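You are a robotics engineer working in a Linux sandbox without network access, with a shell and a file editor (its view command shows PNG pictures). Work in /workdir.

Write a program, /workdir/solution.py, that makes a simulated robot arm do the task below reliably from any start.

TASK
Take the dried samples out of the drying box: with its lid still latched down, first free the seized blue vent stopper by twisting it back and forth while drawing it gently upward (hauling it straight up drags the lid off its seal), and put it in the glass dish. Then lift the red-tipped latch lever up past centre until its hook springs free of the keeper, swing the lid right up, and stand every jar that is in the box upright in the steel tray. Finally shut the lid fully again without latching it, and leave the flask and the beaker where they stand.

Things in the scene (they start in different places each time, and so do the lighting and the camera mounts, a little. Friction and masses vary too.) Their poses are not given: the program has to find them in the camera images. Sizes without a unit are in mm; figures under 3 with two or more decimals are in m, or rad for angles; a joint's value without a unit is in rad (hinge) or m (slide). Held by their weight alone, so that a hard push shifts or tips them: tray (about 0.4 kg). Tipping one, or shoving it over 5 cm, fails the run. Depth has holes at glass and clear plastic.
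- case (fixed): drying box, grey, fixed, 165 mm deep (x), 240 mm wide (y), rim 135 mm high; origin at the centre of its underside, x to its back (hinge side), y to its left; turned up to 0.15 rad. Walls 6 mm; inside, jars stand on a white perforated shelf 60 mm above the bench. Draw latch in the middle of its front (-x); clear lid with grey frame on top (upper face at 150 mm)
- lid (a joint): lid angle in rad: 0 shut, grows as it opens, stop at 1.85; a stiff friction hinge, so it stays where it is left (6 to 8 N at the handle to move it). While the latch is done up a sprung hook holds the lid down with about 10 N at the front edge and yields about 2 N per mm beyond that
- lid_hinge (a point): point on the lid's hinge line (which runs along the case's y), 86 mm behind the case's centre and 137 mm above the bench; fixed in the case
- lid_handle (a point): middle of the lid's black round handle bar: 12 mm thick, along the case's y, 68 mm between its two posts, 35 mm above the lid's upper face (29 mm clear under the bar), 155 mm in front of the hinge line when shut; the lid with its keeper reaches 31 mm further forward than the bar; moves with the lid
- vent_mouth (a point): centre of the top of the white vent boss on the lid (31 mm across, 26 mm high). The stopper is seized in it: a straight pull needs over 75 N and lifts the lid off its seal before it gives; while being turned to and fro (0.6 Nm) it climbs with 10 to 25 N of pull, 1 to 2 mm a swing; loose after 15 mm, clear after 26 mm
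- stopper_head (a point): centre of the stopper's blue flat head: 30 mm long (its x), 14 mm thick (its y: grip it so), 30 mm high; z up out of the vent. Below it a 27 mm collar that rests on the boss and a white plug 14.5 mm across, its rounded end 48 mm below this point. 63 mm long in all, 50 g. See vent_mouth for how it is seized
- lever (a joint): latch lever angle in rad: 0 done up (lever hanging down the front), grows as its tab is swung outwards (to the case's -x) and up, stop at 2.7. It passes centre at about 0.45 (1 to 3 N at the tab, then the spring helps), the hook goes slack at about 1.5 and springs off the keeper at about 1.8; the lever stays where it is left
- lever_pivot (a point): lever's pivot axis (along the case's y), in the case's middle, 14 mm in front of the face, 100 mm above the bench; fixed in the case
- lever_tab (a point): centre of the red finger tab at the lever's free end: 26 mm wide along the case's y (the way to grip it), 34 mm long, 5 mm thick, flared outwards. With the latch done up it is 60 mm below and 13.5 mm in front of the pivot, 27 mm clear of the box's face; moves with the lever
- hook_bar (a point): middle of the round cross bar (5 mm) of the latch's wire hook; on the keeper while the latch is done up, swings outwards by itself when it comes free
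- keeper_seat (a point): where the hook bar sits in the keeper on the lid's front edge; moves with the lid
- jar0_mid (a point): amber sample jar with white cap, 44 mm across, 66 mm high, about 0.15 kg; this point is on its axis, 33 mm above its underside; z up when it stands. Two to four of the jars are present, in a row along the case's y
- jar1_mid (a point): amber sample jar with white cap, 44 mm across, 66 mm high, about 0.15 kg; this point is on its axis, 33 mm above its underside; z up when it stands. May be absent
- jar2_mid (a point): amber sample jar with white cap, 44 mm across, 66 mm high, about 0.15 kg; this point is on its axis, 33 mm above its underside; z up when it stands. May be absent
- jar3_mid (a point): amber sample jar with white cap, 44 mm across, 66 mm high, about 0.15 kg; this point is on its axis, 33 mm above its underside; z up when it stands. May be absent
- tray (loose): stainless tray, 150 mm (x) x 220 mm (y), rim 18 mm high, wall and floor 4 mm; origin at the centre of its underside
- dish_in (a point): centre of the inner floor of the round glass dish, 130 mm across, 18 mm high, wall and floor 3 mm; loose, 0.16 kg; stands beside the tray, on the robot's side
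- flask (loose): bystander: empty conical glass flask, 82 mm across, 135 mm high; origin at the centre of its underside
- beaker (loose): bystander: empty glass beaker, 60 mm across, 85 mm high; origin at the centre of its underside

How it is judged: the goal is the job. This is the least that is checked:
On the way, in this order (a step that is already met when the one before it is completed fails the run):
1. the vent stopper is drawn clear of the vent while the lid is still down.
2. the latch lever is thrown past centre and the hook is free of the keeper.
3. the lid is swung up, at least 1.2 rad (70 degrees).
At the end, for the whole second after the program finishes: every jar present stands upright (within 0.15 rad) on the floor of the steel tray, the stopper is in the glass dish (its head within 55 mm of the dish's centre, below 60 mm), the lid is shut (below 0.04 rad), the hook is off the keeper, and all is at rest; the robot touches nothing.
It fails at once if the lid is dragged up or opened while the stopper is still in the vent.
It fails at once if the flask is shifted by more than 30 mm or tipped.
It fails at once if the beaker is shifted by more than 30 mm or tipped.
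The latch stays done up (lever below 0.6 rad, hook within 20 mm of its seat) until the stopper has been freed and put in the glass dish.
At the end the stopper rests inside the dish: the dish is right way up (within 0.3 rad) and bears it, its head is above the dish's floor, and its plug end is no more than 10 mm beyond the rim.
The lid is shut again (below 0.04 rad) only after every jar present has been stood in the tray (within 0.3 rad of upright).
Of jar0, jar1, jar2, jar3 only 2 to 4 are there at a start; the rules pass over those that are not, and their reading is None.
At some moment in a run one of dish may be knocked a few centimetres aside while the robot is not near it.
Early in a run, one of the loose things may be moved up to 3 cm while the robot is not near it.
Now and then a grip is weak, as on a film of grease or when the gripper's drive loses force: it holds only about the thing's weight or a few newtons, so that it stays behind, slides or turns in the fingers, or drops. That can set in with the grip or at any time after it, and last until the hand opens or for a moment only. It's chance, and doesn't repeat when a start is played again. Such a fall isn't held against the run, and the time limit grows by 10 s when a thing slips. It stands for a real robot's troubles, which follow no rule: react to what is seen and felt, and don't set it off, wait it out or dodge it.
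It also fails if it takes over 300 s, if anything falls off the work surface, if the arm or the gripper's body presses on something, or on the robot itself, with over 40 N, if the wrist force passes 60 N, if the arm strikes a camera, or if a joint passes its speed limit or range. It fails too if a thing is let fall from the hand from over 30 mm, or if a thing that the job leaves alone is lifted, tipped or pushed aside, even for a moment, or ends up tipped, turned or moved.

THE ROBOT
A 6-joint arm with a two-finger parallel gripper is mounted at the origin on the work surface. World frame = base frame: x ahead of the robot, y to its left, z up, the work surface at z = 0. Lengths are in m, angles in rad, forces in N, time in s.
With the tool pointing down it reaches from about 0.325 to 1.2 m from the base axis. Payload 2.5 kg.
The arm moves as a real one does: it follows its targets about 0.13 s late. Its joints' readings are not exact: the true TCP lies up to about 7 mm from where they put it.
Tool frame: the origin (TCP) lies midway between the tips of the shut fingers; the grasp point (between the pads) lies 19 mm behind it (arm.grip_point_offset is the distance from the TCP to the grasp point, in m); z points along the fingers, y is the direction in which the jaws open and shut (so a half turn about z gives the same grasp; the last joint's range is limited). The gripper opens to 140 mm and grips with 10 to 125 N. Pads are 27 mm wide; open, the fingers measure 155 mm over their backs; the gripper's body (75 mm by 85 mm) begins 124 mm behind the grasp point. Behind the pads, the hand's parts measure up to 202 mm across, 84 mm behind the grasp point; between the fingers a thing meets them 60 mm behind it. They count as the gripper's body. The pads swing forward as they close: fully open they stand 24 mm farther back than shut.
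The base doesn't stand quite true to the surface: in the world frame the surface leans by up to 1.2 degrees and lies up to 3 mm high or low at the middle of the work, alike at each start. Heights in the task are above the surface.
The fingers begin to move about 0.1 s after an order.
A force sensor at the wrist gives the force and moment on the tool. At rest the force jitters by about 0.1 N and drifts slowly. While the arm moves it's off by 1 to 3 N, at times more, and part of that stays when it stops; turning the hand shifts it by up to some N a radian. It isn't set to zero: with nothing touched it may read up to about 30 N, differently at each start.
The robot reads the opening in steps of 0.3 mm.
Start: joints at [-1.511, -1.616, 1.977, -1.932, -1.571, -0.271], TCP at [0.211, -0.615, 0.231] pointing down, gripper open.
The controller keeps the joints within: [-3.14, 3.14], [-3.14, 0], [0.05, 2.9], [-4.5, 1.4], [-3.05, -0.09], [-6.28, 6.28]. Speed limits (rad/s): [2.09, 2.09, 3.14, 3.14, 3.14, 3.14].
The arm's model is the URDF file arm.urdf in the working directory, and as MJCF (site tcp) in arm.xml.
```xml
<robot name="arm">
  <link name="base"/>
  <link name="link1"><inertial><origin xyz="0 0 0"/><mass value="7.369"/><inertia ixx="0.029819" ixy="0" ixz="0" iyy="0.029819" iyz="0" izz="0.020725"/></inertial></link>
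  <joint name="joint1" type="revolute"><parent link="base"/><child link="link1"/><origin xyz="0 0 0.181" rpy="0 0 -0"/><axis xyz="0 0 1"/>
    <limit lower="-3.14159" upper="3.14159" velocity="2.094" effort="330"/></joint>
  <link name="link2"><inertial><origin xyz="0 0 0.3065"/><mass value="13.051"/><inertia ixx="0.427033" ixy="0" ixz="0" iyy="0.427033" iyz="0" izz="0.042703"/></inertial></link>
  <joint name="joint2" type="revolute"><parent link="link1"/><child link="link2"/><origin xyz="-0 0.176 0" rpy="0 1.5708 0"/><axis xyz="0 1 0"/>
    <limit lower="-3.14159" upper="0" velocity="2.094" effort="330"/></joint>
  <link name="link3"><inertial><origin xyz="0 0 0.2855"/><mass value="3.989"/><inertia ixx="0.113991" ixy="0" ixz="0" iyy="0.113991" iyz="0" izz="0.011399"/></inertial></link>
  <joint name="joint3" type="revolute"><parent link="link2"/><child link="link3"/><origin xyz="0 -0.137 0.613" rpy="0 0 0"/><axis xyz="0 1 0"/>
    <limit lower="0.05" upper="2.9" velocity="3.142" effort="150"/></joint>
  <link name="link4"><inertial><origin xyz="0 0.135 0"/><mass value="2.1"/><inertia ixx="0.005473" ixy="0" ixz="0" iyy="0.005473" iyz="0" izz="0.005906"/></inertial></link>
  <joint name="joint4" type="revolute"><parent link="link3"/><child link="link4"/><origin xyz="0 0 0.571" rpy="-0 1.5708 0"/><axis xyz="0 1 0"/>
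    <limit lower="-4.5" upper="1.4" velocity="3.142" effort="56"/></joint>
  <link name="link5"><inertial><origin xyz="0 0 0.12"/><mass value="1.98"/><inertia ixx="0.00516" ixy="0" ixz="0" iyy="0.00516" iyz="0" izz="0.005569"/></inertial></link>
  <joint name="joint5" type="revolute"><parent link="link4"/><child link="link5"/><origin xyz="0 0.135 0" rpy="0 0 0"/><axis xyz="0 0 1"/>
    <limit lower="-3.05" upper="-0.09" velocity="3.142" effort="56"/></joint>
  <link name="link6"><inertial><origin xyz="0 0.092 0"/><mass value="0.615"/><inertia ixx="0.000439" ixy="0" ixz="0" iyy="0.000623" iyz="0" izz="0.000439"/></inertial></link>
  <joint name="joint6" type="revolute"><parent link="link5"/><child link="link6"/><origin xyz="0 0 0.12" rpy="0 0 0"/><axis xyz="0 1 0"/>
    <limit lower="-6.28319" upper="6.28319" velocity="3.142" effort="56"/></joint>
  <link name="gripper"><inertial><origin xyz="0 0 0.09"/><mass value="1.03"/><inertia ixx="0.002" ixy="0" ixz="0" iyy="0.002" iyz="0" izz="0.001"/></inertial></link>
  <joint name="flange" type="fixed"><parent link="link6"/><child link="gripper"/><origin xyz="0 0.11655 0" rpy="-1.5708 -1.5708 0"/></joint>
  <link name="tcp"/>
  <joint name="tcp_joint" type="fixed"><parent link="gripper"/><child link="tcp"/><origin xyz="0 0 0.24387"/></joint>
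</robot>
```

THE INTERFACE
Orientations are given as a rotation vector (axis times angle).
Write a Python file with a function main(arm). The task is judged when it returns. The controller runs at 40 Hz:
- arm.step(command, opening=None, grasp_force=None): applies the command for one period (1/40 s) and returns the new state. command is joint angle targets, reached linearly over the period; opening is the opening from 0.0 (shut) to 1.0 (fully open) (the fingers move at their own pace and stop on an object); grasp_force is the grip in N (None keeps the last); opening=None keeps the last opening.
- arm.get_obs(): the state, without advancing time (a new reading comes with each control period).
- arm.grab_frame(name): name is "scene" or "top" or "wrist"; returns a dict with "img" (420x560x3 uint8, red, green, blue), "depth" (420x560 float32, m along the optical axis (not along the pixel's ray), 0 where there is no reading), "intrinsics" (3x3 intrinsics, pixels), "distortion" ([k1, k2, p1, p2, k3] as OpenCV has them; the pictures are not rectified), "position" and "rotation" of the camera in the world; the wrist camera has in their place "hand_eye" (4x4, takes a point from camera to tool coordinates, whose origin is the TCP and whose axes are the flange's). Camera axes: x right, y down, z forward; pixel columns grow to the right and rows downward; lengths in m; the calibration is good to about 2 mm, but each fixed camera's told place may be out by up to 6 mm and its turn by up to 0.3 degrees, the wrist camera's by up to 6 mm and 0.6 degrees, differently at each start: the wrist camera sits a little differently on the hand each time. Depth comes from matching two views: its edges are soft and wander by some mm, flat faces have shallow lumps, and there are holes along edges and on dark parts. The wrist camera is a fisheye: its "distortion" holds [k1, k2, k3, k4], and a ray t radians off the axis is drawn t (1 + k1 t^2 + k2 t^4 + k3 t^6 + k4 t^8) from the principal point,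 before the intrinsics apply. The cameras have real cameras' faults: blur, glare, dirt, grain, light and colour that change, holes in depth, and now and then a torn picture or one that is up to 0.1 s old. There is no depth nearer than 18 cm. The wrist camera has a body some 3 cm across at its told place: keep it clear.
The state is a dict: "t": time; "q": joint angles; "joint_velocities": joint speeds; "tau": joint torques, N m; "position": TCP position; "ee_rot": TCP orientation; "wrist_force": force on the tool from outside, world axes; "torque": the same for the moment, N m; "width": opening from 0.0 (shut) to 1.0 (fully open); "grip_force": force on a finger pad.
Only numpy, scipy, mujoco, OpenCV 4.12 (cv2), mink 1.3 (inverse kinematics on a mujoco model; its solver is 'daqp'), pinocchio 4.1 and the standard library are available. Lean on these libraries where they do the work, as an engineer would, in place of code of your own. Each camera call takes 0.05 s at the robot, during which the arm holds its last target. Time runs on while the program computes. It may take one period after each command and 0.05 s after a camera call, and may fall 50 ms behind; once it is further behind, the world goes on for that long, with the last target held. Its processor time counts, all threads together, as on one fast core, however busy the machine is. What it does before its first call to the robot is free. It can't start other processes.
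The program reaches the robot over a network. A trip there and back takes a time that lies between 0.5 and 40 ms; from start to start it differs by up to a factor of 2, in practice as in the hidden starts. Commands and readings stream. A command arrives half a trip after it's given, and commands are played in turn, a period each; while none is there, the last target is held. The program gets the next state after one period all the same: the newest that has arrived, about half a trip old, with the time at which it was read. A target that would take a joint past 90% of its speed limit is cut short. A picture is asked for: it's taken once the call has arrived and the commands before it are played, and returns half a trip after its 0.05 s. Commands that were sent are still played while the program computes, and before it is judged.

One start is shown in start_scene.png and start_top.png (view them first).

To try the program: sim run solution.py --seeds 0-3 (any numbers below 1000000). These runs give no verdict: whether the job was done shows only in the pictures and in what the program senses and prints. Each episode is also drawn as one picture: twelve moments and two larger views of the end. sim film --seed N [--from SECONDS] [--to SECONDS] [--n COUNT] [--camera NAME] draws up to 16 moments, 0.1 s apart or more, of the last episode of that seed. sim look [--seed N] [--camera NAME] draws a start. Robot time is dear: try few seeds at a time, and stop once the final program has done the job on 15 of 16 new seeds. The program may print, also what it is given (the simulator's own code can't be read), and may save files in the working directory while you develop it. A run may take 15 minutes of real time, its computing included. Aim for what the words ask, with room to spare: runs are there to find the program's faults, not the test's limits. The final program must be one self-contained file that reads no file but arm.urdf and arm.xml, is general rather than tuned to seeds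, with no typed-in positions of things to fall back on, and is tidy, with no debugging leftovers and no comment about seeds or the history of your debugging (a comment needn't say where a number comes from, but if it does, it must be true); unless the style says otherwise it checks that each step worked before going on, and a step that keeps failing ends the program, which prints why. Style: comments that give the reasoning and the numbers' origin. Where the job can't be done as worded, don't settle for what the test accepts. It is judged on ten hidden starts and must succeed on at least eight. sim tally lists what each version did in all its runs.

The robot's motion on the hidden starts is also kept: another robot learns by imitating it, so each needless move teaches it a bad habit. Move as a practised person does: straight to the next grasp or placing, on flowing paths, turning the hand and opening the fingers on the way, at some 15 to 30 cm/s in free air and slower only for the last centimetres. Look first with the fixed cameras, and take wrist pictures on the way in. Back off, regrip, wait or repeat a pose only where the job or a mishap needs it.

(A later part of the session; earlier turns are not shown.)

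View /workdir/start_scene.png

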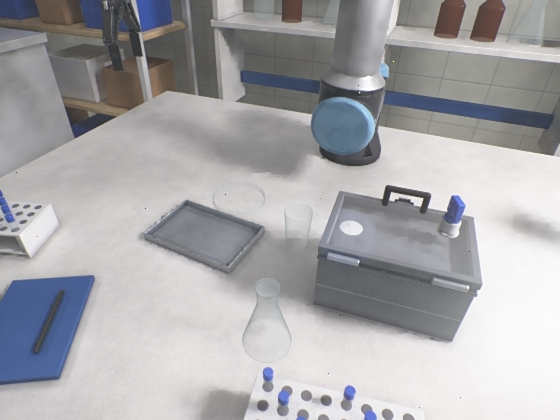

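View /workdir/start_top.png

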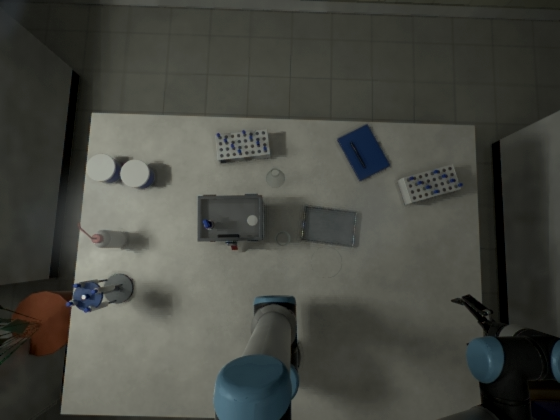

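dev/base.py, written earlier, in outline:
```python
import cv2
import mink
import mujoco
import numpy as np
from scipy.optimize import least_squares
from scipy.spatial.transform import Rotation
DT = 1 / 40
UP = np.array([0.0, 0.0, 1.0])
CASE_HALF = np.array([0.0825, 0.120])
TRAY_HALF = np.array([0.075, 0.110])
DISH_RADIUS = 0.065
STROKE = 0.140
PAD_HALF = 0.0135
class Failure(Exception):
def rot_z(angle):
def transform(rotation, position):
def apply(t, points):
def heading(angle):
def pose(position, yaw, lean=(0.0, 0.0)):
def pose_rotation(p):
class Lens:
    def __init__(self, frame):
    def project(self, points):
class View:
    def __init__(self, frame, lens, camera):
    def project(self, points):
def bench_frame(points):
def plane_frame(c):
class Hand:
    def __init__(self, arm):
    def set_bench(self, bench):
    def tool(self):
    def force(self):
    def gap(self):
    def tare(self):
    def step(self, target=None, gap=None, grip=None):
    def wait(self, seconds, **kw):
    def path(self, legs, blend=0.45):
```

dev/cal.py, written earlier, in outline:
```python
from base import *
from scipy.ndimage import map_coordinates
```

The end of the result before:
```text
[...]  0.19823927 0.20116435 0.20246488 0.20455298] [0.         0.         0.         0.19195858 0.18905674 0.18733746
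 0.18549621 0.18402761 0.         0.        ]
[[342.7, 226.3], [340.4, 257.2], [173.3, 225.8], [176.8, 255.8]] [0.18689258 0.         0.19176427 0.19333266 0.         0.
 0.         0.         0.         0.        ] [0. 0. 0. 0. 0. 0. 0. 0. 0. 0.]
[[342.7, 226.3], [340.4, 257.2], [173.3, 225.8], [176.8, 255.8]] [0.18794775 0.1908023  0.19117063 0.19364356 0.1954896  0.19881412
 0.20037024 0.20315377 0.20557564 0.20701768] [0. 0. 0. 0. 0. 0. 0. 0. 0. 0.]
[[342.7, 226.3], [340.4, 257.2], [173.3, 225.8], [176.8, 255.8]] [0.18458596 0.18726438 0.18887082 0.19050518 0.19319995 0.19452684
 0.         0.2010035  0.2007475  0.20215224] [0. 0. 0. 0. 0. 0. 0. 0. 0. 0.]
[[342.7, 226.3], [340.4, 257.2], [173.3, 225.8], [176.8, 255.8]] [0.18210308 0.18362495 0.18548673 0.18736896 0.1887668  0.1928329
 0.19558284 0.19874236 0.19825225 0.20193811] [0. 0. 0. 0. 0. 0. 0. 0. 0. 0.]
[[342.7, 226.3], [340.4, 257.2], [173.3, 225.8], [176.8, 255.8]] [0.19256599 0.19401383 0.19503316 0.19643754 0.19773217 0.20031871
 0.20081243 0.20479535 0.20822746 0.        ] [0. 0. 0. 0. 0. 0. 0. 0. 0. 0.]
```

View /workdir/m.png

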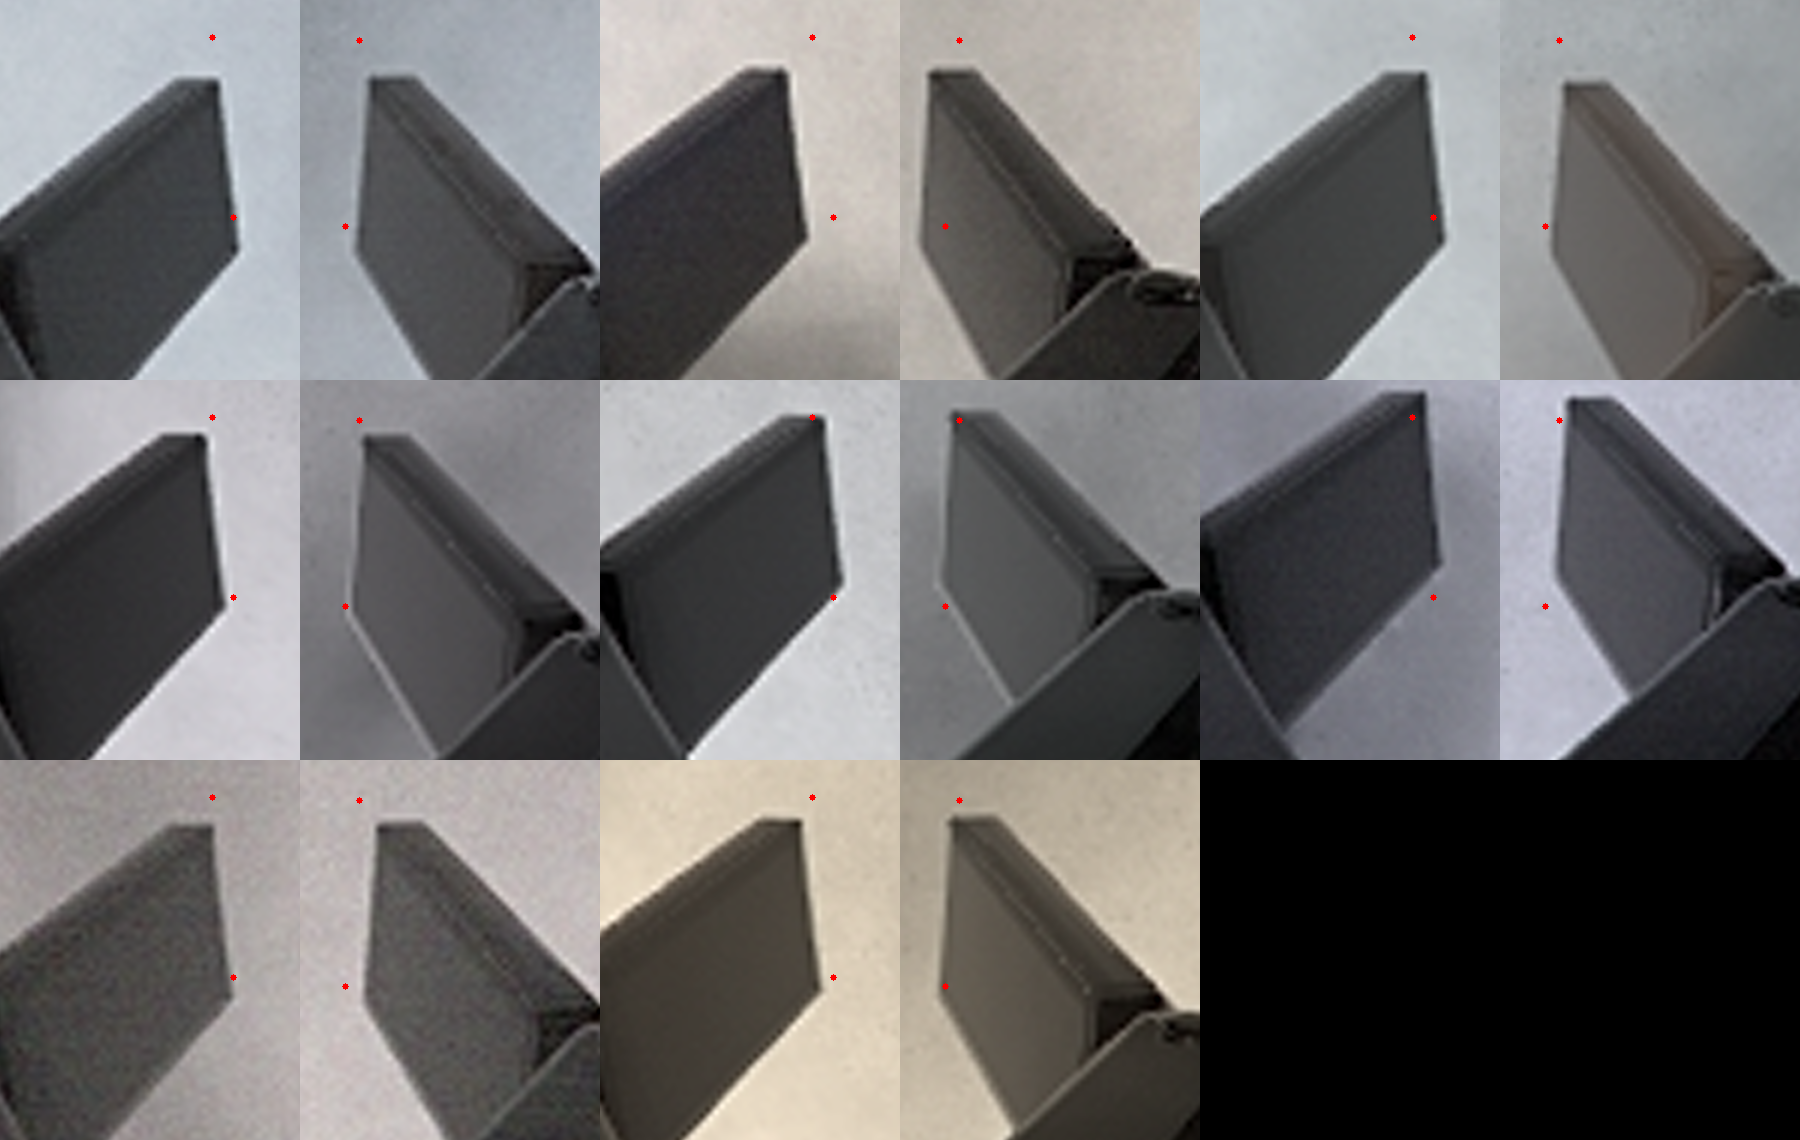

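```bash
cd /workdir; cat > dev/cal.py <<'E'
from base import *
def sample(image, uv):
    uv = np.asarray(uv, np.float32)
    flat = uv.reshape(-1, uv.shape[-2], 2)
    return cv2.remap(image, flat, None, cv2.INTER_LINEAR).reshape(uv.shape[:-1] + image.shape[2:])

def calibrate_wrist(frame, lens, half=0.0125):
    grey = cv2.cvtColor(frame["img"], cv2.COLOR_RGB2GRAY).astype(np.float32)
    grey = cv2.GaussianBlur(grey, (0, 0), 0.7)
    to_camera = np.linalg.inv(frame["hand_eye"])
    points, normals = [], []
    for side in (-1, 1):
        near, far = (np.array([x, side * STROKE / 2, -0.024]) for x in (half, -half))
        middle = lens.project(apply(to_camera, (near + far) / 2 - [0, 0, 0.01]))
        for a, b in ((near, far), (far, far - [0, 0, 0.025]), (near + [0, side * 0.0015, 0], near + [0, side * 0.005, 0])):
            edge = apply(to_camera, np.linspace(a, b, 10)[1:-1])
            uv = lens.project(edge)
            n = (uv[-1] - uv[0])[::-1] * [1, -1]
            n *= np.sign(n @ (uv[0] - middle)) / np.linalg.norm(n)
            points.append(edge)
            normals.append(np.tile(n, (len(edge), 1)))
    points, normals = np.vstack(points), np.vstack(normals)
    def contrast(uv):
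        return sample(grey, uv + normals) - sample(grey, uv - normals)
    uv = lens.project(points)
    shifts = np.mgrid[-12:13, -12:13].reshape(2, -1).T
    uv = uv + shifts[np.argmax(contrast(uv + shifts[:, None]).sum(1))]
    slide = np.linspace(-3.5, 3.5, 29)
    profile = contrast(uv + slide[:, None, None] * normals)
    weight = np.maximum(profile - 0.6 * profile.max(0), 0) + 1e-9
    uv += (slide @ weight / weight.sum(0))[:, None] * normals
    def error(x):
        return transform(Rotation.from_rotvec(x[3:] * 0.004).as_matrix(), x[:3] * 0.003)
    def residual(x):
        return np.r_[np.sum((lens.project(apply(error(x), points)) - uv) * normals, 1), x * 0.7]
    fit = least_squares(residual, np.zeros(6), loss="soft_l1", f_scale=0.7)
    return frame["hand_eye"] @ np.linalg.inv(error(fit.x)), fit
if __name__=='__main__':
    import pickle,time
    for half in (.0135,.0125,.012):
      X=[]
      for s in range(8):
        o,fr=pickle.load(open(f'data/cap{s}.pkl','rb'));f=fr['wrist'][0];L=Lens(f)
        t=time.time();he,fit=calibrate_wrist(f,L,half);X.append(fit.x)
        print(s,(fit.x[:3]*3).round(1),np.degrees(fit.x[3:]*.004).round(2),fit.fun[:48].reshape(6,8).mean(1).round(2),fit.fun[:48].std().round(2),round(time.time()-t,3))
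      print(np.mean(X,0).round(2))
E
python dev/cal.py
```

```text
0 [ 1.3  4.2 -1.7] [-0.18 -0.02 -0.27] [-0.23  0.56  0.47 -0.33  0.62  0.23] 0.38 0.016
1 [-3.6  3.2 -1.1] [-0.17 -0.1  -0.16] [-0.24  0.61  0.48 -0.33  0.58  0.23] 0.38 0.014
2 [1.3 4.5 1.2] [-0.18  0.03  0.26] [-0.3   0.7   0.34 -0.36  0.66  0.42] 0.43 0.013
3 [ 0.2  1.1 -3.9] [-0.15 -0.03 -0.07] [-0.23  0.62  0.43 -0.3   0.57  0.26] 0.37 0.011
4 [ 0.4 -1.2  2.7] [-0.09 -0.04 -0.27] [-0.28  0.68  0.51 -0.54  1.06  0.35] 0.56 0.01
5 [ 1.4 -3.7  0.1] [-0.06  0.04  0.2 ] [-0.34  0.87  0.4  -0.29  0.56  0.33] 0.44 0.013
6 [ 1.5  2.1 -4.7] [-0.18  0.   -0.18] [-0.27  0.74  0.55 -0.28  0.57  0.22] 0.41 0.013
7 [-1.2  1.6 -2. ] [-0.14 -0.06 -0.2 ] [-0.24  0.61  0.49 -0.28  0.51  0.2 ] 0.36 0.015
[ 0.05  0.49 -0.39 -0.64 -0.1  -0.38]
0 [ 1.1  4.4 -0.7] [ 0.   -0.01 -0.37] [ 0.2  -0.37 -0.18  0.13 -0.21 -0.18] 0.2 0.013
1 [-3.8  3.4 -0.1] [ 0.   -0.09 -0.26] [ 0.18 -0.33 -0.16  0.1  -0.19 -0.16] 0.18 0.014
2 [1.2 4.7 2.1] [-0.01  0.03  0.19] [ 0.12 -0.26 -0.25  0.06 -0.13 -0.01] 0.15 0.013
3 [ 0.5  1.  -3.2] [-0.01 -0.11 -0.18] [ 0.23 -0.32 -0.2  -0.11  0.11  0.04] 0.2 0.014
4 [ 0.5 -1.2  3.5] [ 0.04 -0.08 -0.33] [ 0.16 -0.27 -0.15 -0.2   0.17  0.14] 0.28 0.015
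5 [ 1.2 -3.6  1.1] [0.11 0.06 0.15] [ 0.09 -0.2  -0.19  0.17 -0.25 -0.11] 0.17 0.012
6 [ 1.3  2.3 -4. ] [ 0.01  0.01 -0.26] [ 0.14 -0.24 -0.1   0.17 -0.22 -0.19] 0.21 0.013
7 [-1.3  1.8 -1. ] [ 0.03 -0.05 -0.29] [ 0.2  -0.37 -0.18  0.17 -0.27 -0.22] 0.22 0.013
[ 0.03  0.53 -0.1   0.1  -0.13 -0.74]
0 [ 1.   4.4 -0.3] [ 0.06  0.   -0.37] [ 0.36 -0.96 -0.4   0.32 -0.58 -0.37] 0.48 0.012
1 [-4.   3.3  0.2] [ 0.06 -0.06 -0.28] [ 0.35 -0.92 -0.4   0.3  -0.57 -0.36] 0.46 0.013
2 [1.  4.7 2.5] [0.05 0.04 0.15] [ 0.29 -0.78 -0.56  0.27 -0.52 -0.2 ] 0.41 0.013
3 [ 0.3  1.  -2.8] [ 0.06 -0.07 -0.18] [ 0.36 -0.85 -0.39  0.12 -0.22 -0.16] 0.41 0.012
4 [ 0.4 -1.1  4. ] [ 0.12 -0.06 -0.33] [ 0.34 -0.83 -0.42  0.04 -0.16 -0.16] 0.42 0.014
5 [ 1.1 -3.5  1.5] [0.22 0.06 0.09] [ 0.28 -0.7  -0.5   0.36 -0.69 -0.29] 0.44 0.012
6 [ 1.2  2.2 -3.7] [ 0.08  0.02 -0.27] [ 0.26 -0.68 -0.26  0.34 -0.59 -0.35] 0.52 0.011
7 [-1.4  1.7 -0.6] [ 0.09 -0.04 -0.31] [ 0.37 -0.97 -0.41  0.36 -0.68 -0.41] 0.5 0.016
[-0.01  0.53  0.03  0.41 -0.06 -0.81]
```

```bash
cd /workdir; cat > dev/v4.py <<'E'
import pickle,sys
sys.path.insert(0,'dev')
from cal import *
def load(fn):
    log,fr,_=pickle.load(open(fn,'rb'))
    C=[];V=[]
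    for n,f,o in fr[:2]:
        L=Lens(f);cam=transform(Rotation.from_rotvec(f['rotation']).as_matrix(),f['position'])
        v=View(f,L,cam);p=v.points[v.valid][::7];p=p[(p[:,0]>.25)&(p[:,0]<.9)&(abs(p[:,1])<.45)]
        c=bench_frame(p);C.append(c);V.append(View(f,L,np.linalg.inv(plane_frame(c))@cam))
    B=plane_frame(np.mean(C,0));L=Lens(fr[2][1]);he,_=calibrate_wrist(fr[2][1],L,.0128)
    W=[View(f,L,np.linalg.inv(B)@transform(Rotation.from_rotvec(o['ee_rot']).as_matrix(),o['position'])@he) for n,f,o in fr[3:] if n=='wrist']
    return V,W
def sdf(p,x,half):
    q=np.abs((p[:,:2]-x[:2])@rot_z(x[2])[:2,:2])-half
    return q.max(1)
if __name__=='__main__':
  rows=[]
  for fn,x0 in(('data/ex1_0.pkl',[.548,.196,-.138]),('data/ex1_1.pkl',[.537,-.201,.145])):
    V,W=load(fn)
    for i,v in enumerate(V+W[:4]):
        p=v.points[v.valid];d=sdf(p,np.array(x0),CASE_HALF)
        q=p[(abs(d+.003)<.02)&(abs(p[:,2]-.15)<.015)];z=np.median(q[:,2]);
        for _ in range(3): z=np.median(q[abs(q[:,2]-z)<.004,2])
        q=q[abs(q[:,2]-z)<.003]
        r=least_squares(lambda x:sdf(q,x,x[3:]),np.r_[x0,CASE_HALF],loss='soft_l1',f_scale=.004)
        b=p[(d<.12)&(d>.02)&(abs(p[:,2])<.015)]
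        im=v.img.astype(int);P=v.points
        red=v.valid&(im[...,0]>1.6*im[...,1])&(np.linalg.norm(P[...,:2]-x0[:2],axis=-1)<.14)
        blue=v.valid&(im[...,2]>1.5*im[...,0])&(np.linalg.norm(P[...,:2]-x0[:2],axis=-1)<.14)&(P[...,2]>z+.058)
        T=np.linalg.inv(transform(rot_z(r.x[2]),[*r.x[:2],z-.15]))
        print(i,r.x.round(4),'z',z.round(4),'bench',np.median(b[:,2]).round(4),'red',red.sum() and apply(T,P[red]).mean(0).round(4),'blue',blue.sum() and apply(T,P[blue]).mean(0).round(4))
        if i in(2,3,4):
            c=apply(T,p);col=v.img[v.valid][:,::-1]
            A=np.zeros((600,1000,3),'u1')
            k=(abs(c[:,0])<.15)&(abs(c[:,1])<.149)&(c[:,2]>.135)&(c[:,2]<.23);A[(300-c[k,1]*2000).astype(int),(300+c[k,0]*2000).astype(int)]=cv2.applyColorMap(((c[k,2]-.135)/.03*255).clip(0,255).astype('u1'),cv2.COLORMAP_TURBO)[:,0]
            k=(abs(c[:,0]+.1)<.06)&(abs(c[:,1])<.05)&(c[:,2]>0)&(c[:,2]<.199);A[(599-c[k,2]*3000).astype(int),(800+(c[k,0]+.1)*3000).astype(int)]=col[k]
            cv2.rectangle(A,(135,60),(465,540),(255,255,255));cv2.line(A,(852,0),(852,600),(0,255,0));cv2.circle(A,(770,479),3,(0,255,0));cv2.circle(A,(893,44),18,(0,255,0))
            rows.append(A)
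  cv2.imwrite('m.png',np.hstack([np.vstack(rows[:3]),np.vstack(rows[3:])]))
E
python dev/v4.py
```

View /workdir/m.png

```text
0 [ 0.5438  0.1895 -0.1579  0.0786  0.1127] z 0.1462 bench -0.0002 red [-0.1118 -0.0028  0.047 ] blue [-0.0241  0.0729  0.2144]
1 [ 0.5468  0.1891 -0.1483  0.0808  0.114 ] z 0.1484 bench -1e-04 red 0 blue [-0.0205  0.0736  0.2123]
2 [ 0.5437  0.1946 -0.1448  0.0795  0.1155] z 0.1452 bench -0.0032 red 0 blue [-0.0246  0.0741  0.2154]
3 [ 0.5426  0.1938 -0.1437  0.0806  0.1156] z 0.1452 bench -0.005 red [-1.087e-01 -1.000e-04  4.080e-02] blue [-0.0287  0.0721  0.2146]
4 [ 0.5424  0.1928 -0.144   0.0806  0.1155] z 0.1445 bench -0.0059 red [-0.1092  0.0009  0.043 ] blue 0
5 [ 0.5418  0.1924 -0.1519  0.0808  0.1147] z 0.1444 bench -0.0053 red [-0.113   0.001   0.0369] blue [-0.0262  0.0745  0.2139]
0 [ 0.5344 -0.1962  0.1417  0.0796  0.1149] z 0.1464 bench 0.0 red [-0.1093  0.0072  0.0797] blue [-0.0246  0.0735  0.2131]
1 [ 0.5411 -0.2024  0.1396  0.0826  0.1158] z 0.1478 bench -0.0002 red 0 blue [-0.0188  0.076   0.2109]
2 [ 0.538  -0.2013  0.1348  0.0796  0.1158] z 0.1591 bench 0.0101 red 0 blue [-0.0249  0.075   0.2134]
3 [ 0.5355 -0.2019  0.1333  0.0805  0.1156] z 0.1564 bench 0.0079 red [-0.1104 -0.0016  0.0432] blue [-0.0261  0.0737  0.2132]
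4 [ 0.5363 -0.2022  0.1333  0.0808  0.1155] z 0.1568 bench 0.0083 red [-0.1097 -0.0018  0.0448] blue 0
5 [ 0.5364 -0.203   0.1222  0.081   0.1148] z 0.1578 bench 0.0074 red [-0.1115  0.0003  0.0403] blue [-0.0258  0.0747  0.2138]
```

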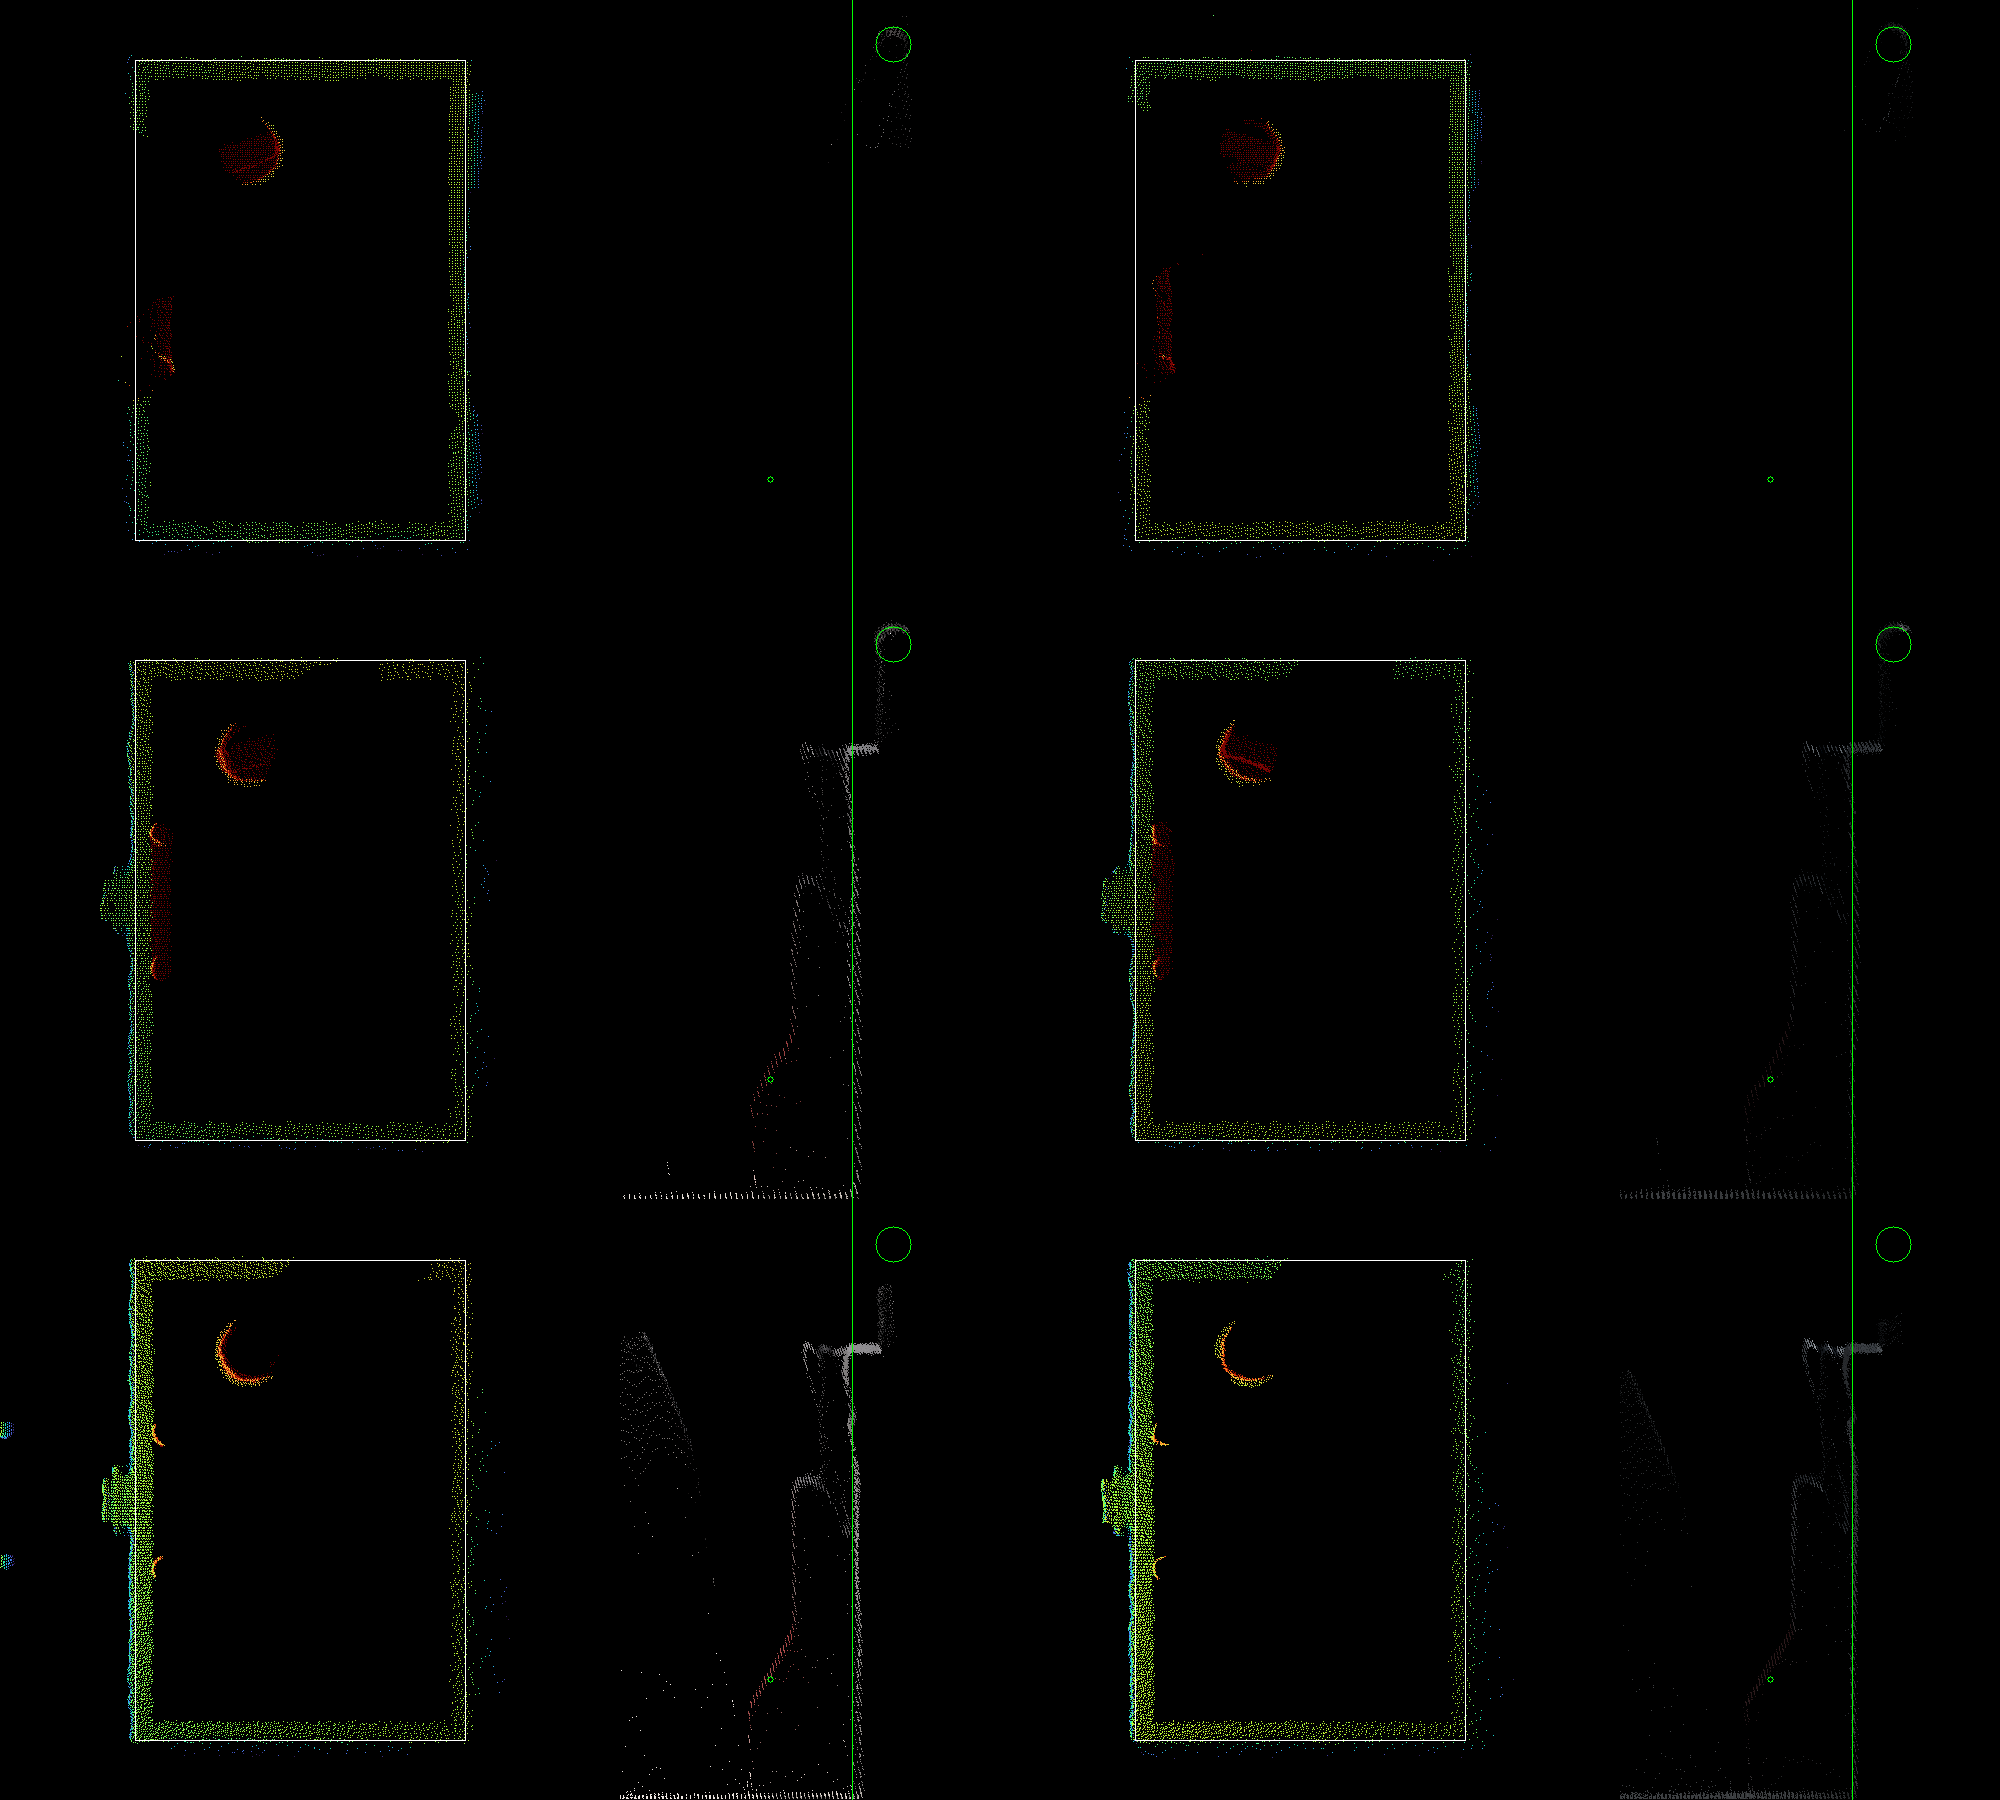

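```bash
cd /workdir; cat > dev/per.py <<'E'
from cal import *
GRID = 0.003
AREA = np.array([[0.22, -0.48], [0.88, 0.48]])
GRID_XY = np.moveaxis(np.mgrid[AREA[0, 0]:AREA[1, 0]:GRID, AREA[0, 1]:AREA[1, 1]:GRID], 0, -1)
LID_FRAME = np.array([0.0805, 0.1156])
def box_distance(xy, where, half):
    c, s = np.cos(where[2]), np.sin(where[2])
    dx, dy = xy[..., 0] - where[0], xy[..., 1] - where[1]
    return np.maximum(np.abs(c * dx + s * dy) - half[0], np.abs(c * dy - s * dx) - half[1])

def ortho(view, image, z):
    uv = view.project(np.dstack([GRID_XY, np.full(GRID_XY.shape[:2], z)]))
    return sample(image.astype(np.float32), uv)

def offsets(reach):
    n = int(reach / GRID)
    return np.moveaxis(np.mgrid[-n:n + 1, -n:n + 1], 0, -1) * GRID

def outline_kernel(distance, width, flank):
    on = np.abs(distance) < width
    beside = np.abs(np.abs(distance) - flank) < width
    return (on / on.sum() - beside / beside.sum()).astype(np.float32)

def find_rectangle(view, mask, z, half, yaws):
    plan = ortho(view, mask, z)
    best = (-1, None)
    for yaw in yaws:
        d = box_distance(offsets(np.hypot(*half) + 0.025), (0, 0, yaw), half)
        score = cv2.filter2D(plan, -1, outline_kernel(d, 0.005, 0.02))
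        i = np.unravel_index(np.argmax(score), score.shape)
        if score[i] > best[0]:
            best = (score[i], np.r_[GRID_XY[i], yaw])
    return best

def fit_outline(points, where, half):
    for reach in (0.018, 0.010):
        near = points[np.abs(box_distance(points, where, half)) < reach]
        near = near[::len(near) // 1500 + 1]
        where = least_squares(lambda x: box_distance(near, x, half), where, loss="soft_l1", f_scale=0.004).x
    return where

def fit_case(view, where):
    p = view.points[view.valid & (np.abs(view.points[..., 2] - 0.15) < 0.016)]
    p = p[np.abs(box_distance(p, where, LID_FRAME)) < 0.02]
    z = np.median(p[:, 2])
    for _ in range(3):
        z = np.median(p[np.abs(p[:, 2] - z) < 0.004, 2])
    return fit_outline(p[np.abs(p[:, 2] - z) < 0.0035], where, LID_FRAME), z - 0.15

def find_dish(views):
    score = 0
    d = np.linalg.norm(offsets(0.095), axis=-1) - 0.0635
    for v in views:
        score = score + cv2.filter2D(ortho(v, ~v.valid, 0.009), -1, outline_kernel(d, 0.003, 0.02))
    i = np.unravel_index(np.argmax(score), score.shape)
    return score[i] / len(views), GRID_XY[i]

def find_tray(view):
    z = view.points[..., 2]
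    rim = view.valid & (z > 0.007) & (z < 0.024)
    s, where = find_rectangle(view, rim, 0.013, TRAY_HALF - 0.002, np.arange(-0.4, 0.41, 0.08))
    return s, fit_outline(view.points[rim], where, TRAY_HALF - 0.002)

def find_case(view):
    z = view.points[..., 2]
    return find_rectangle(view, view.valid & (np.abs(z - 0.146) < 0.012), 0.148, LID_FRAME, np.arange(-0.16, 0.17, 0.08))

def blue(view):
    r, g, b = cv2.split(view.img.astype(np.float32))
    return (b > 1.35 * r + 4) & (b > 1.2 * g + 3)

def fixed(arm,n,L=None):
    f=arm if isinstance(arm,dict) else arm.grab_frame(n)
    L=Lens(f);cam=transform(Rotation.from_rotvec(f['rotation']).as_matrix(),f['position'])
    v=View(f,L,cam);p=v.points[v.valid][::7];p=p[(p[:,0]>.25)&(p[:,0]<.9)&(abs(p[:,1])<.45)]
    c=bench_frame(p);return c,View(f,L,np.linalg.inv(plane_frame(c))@cam)
if __name__=='__main__':
    import pickle,time
    np.set_printoptions(precision=3,suppress=True)
    for s in range(8):
        o,fr=pickle.load(open(f'data/cap{s}.pkl','rb'))
        for k in (0,2):
            t=[time.time()]
            T=fixed(fr['top'][k],0)[1];S=fixed(fr['scene'][k],0)[1];t.append(time.time())
            sc,w=find_case(T);a=fit_case(T,w)[0];b=fit_case(S,a)[0];t.append(time.time())
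            tr=find_tray(S);t.append(time.time());d=find_dish([S]);d2=find_dish([T]);t.append(time.time())
            print(s,'case %.2f'%sc,a,b,'tray %.2f'%tr[0],tr[1],'dish %.2f %.2f'%(d[0],d2[0]),d[1],d2[1],np.diff(t))
E
OMP_NUM_THREADS=1 python dev/per.py
```

```text
0 case 0.57 [ 0.543  0.19  -0.158] [ 0.547  0.188 -0.149] tray 0.84 [ 0.548 -0.185  0.042] dish 0.95 0.36 [ 0.394 -0.18 ] [ 0.394 -0.177] [0.059 0.104 0.195 0.054]
0 case 0.58 [ 0.543  0.19  -0.161] [ 0.547  0.188 -0.152] tray 0.83 [ 0.547 -0.185  0.038] dish 0.93 0.35 [ 0.394 -0.18 ] [ 0.394 -0.177] [0.045 0.099 0.193 0.053]
1 case 0.59 [ 0.534 -0.197  0.147] [ 0.543 -0.202  0.137] tray 0.86 [ 0.544  0.217 -0.022] dish 0.92 0.40 [0.388 0.231] [0.382 0.24 ] [0.032 0.1   0.195 0.053]
1 case 0.57 [ 0.534 -0.196  0.141] [ 0.543 -0.202  0.139] tray 0.85 [ 0.544  0.218 -0.021] dish 0.93 0.41 [0.385 0.231] [0.382 0.24 ] [0.031 0.1   0.193 0.054]
2 case 0.48 [ 0.539  0.193 -0.122] [ 0.533  0.193 -0.123] tray 0.92 [ 0.537 -0.19  -0.097] dish 0.95 0.35 [ 0.385 -0.174] [ 0.394 -0.174] [0.032 0.101 0.195 0.053]
2 case 0.52 [ 0.539  0.193 -0.118] [ 0.533  0.193 -0.124] tray 0.93 [ 0.537 -0.19  -0.094] dish 0.95 0.36 [ 0.385 -0.174] [ 0.394 -0.174] [0.031 0.103 0.196 0.052]
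3 case 0.53 [ 0.532 -0.207  0.025] [ 0.535 -0.201  0.026] tray 0.85 [ 0.532  0.189 -0.067] dish 0.93 0.42 [0.376 0.195] [0.376 0.192] [0.03  0.099 0.196 0.052]
3 case 0.57 [ 0.532 -0.206  0.023] [ 0.535 -0.201  0.025] tray 0.85 [ 0.532  0.189 -0.068] dish 0.94 0.43 [0.376 0.195] [0.376 0.192] [0.03  0.099 0.195 0.053]
4 case 0.50 [ 0.546  0.201 -0.133] [ 0.548  0.2   -0.123] tray 0.89 [ 0.539 -0.206 -0.064] dish 0.93 0.35 [ 0.385 -0.18 ] [ 0.388 -0.177] [0.03  0.099 0.195 0.053]
4 case 0.51 [ 0.547  0.202 -0.125] [ 0.548  0.2   -0.124] tray 0.91 [ 0.539 -0.205 -0.062] dish 0.93 0.34 [ 0.385 -0.18 ] [ 0.388 -0.177] [0.03  0.099 0.202 0.054]
5 case 0.49 [ 0.531 -0.205 -0.073] [ 0.536 -0.205 -0.064] tray 0.85 [ 0.547  0.21  -0.088] dish 0.92 0.42 [0.394 0.228] [0.397 0.234] [0.033 0.099 0.193 0.053]
5 case 0.57 [ 0.53  -0.205 -0.064] [ 0.535 -0.205 -0.064] tray 0.84 [ 0.547  0.209 -0.082] dish 0.93 0.41 [0.394 0.228] [0.397 0.234] [0.03  0.101 0.196 0.054]
6 case 0.52 [ 0.539  0.193 -0.026] [ 0.544  0.191 -0.039] tray 0.92 [ 0.553 -0.197 -0.028] dish 0.93 0.39 [ 0.397 -0.21 ] [ 0.394 -0.21 ] [0.067 0.1   0.197 0.052]
6 case 0.52 [ 0.54   0.193 -0.043] [ 0.544  0.191 -0.035] tray 0.94 [ 0.553 -0.196 -0.027] dish 0.94 0.38 [ 0.397 -0.21 ] [ 0.394 -0.21 ] [0.029 0.099 0.204 0.053]
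7 case 0.52 [ 0.536 -0.188 -0.077] [ 0.537 -0.179 -0.083] tray 0.79 [0.543 0.218 0.063] dish 0.93 0.36 [0.391 0.201] [0.391 0.195] [0.031 0.1   0.198 0.053]
7 case 0.55 [ 0.536 -0.187 -0.07 ] [ 0.537 -0.18  -0.086] tray 0.81 [0.543 0.218 0.061] dish 0.93 0.35 [0.391 0.201] [0.391 0.195] [0.03  0.101 0.196 0.054]
```

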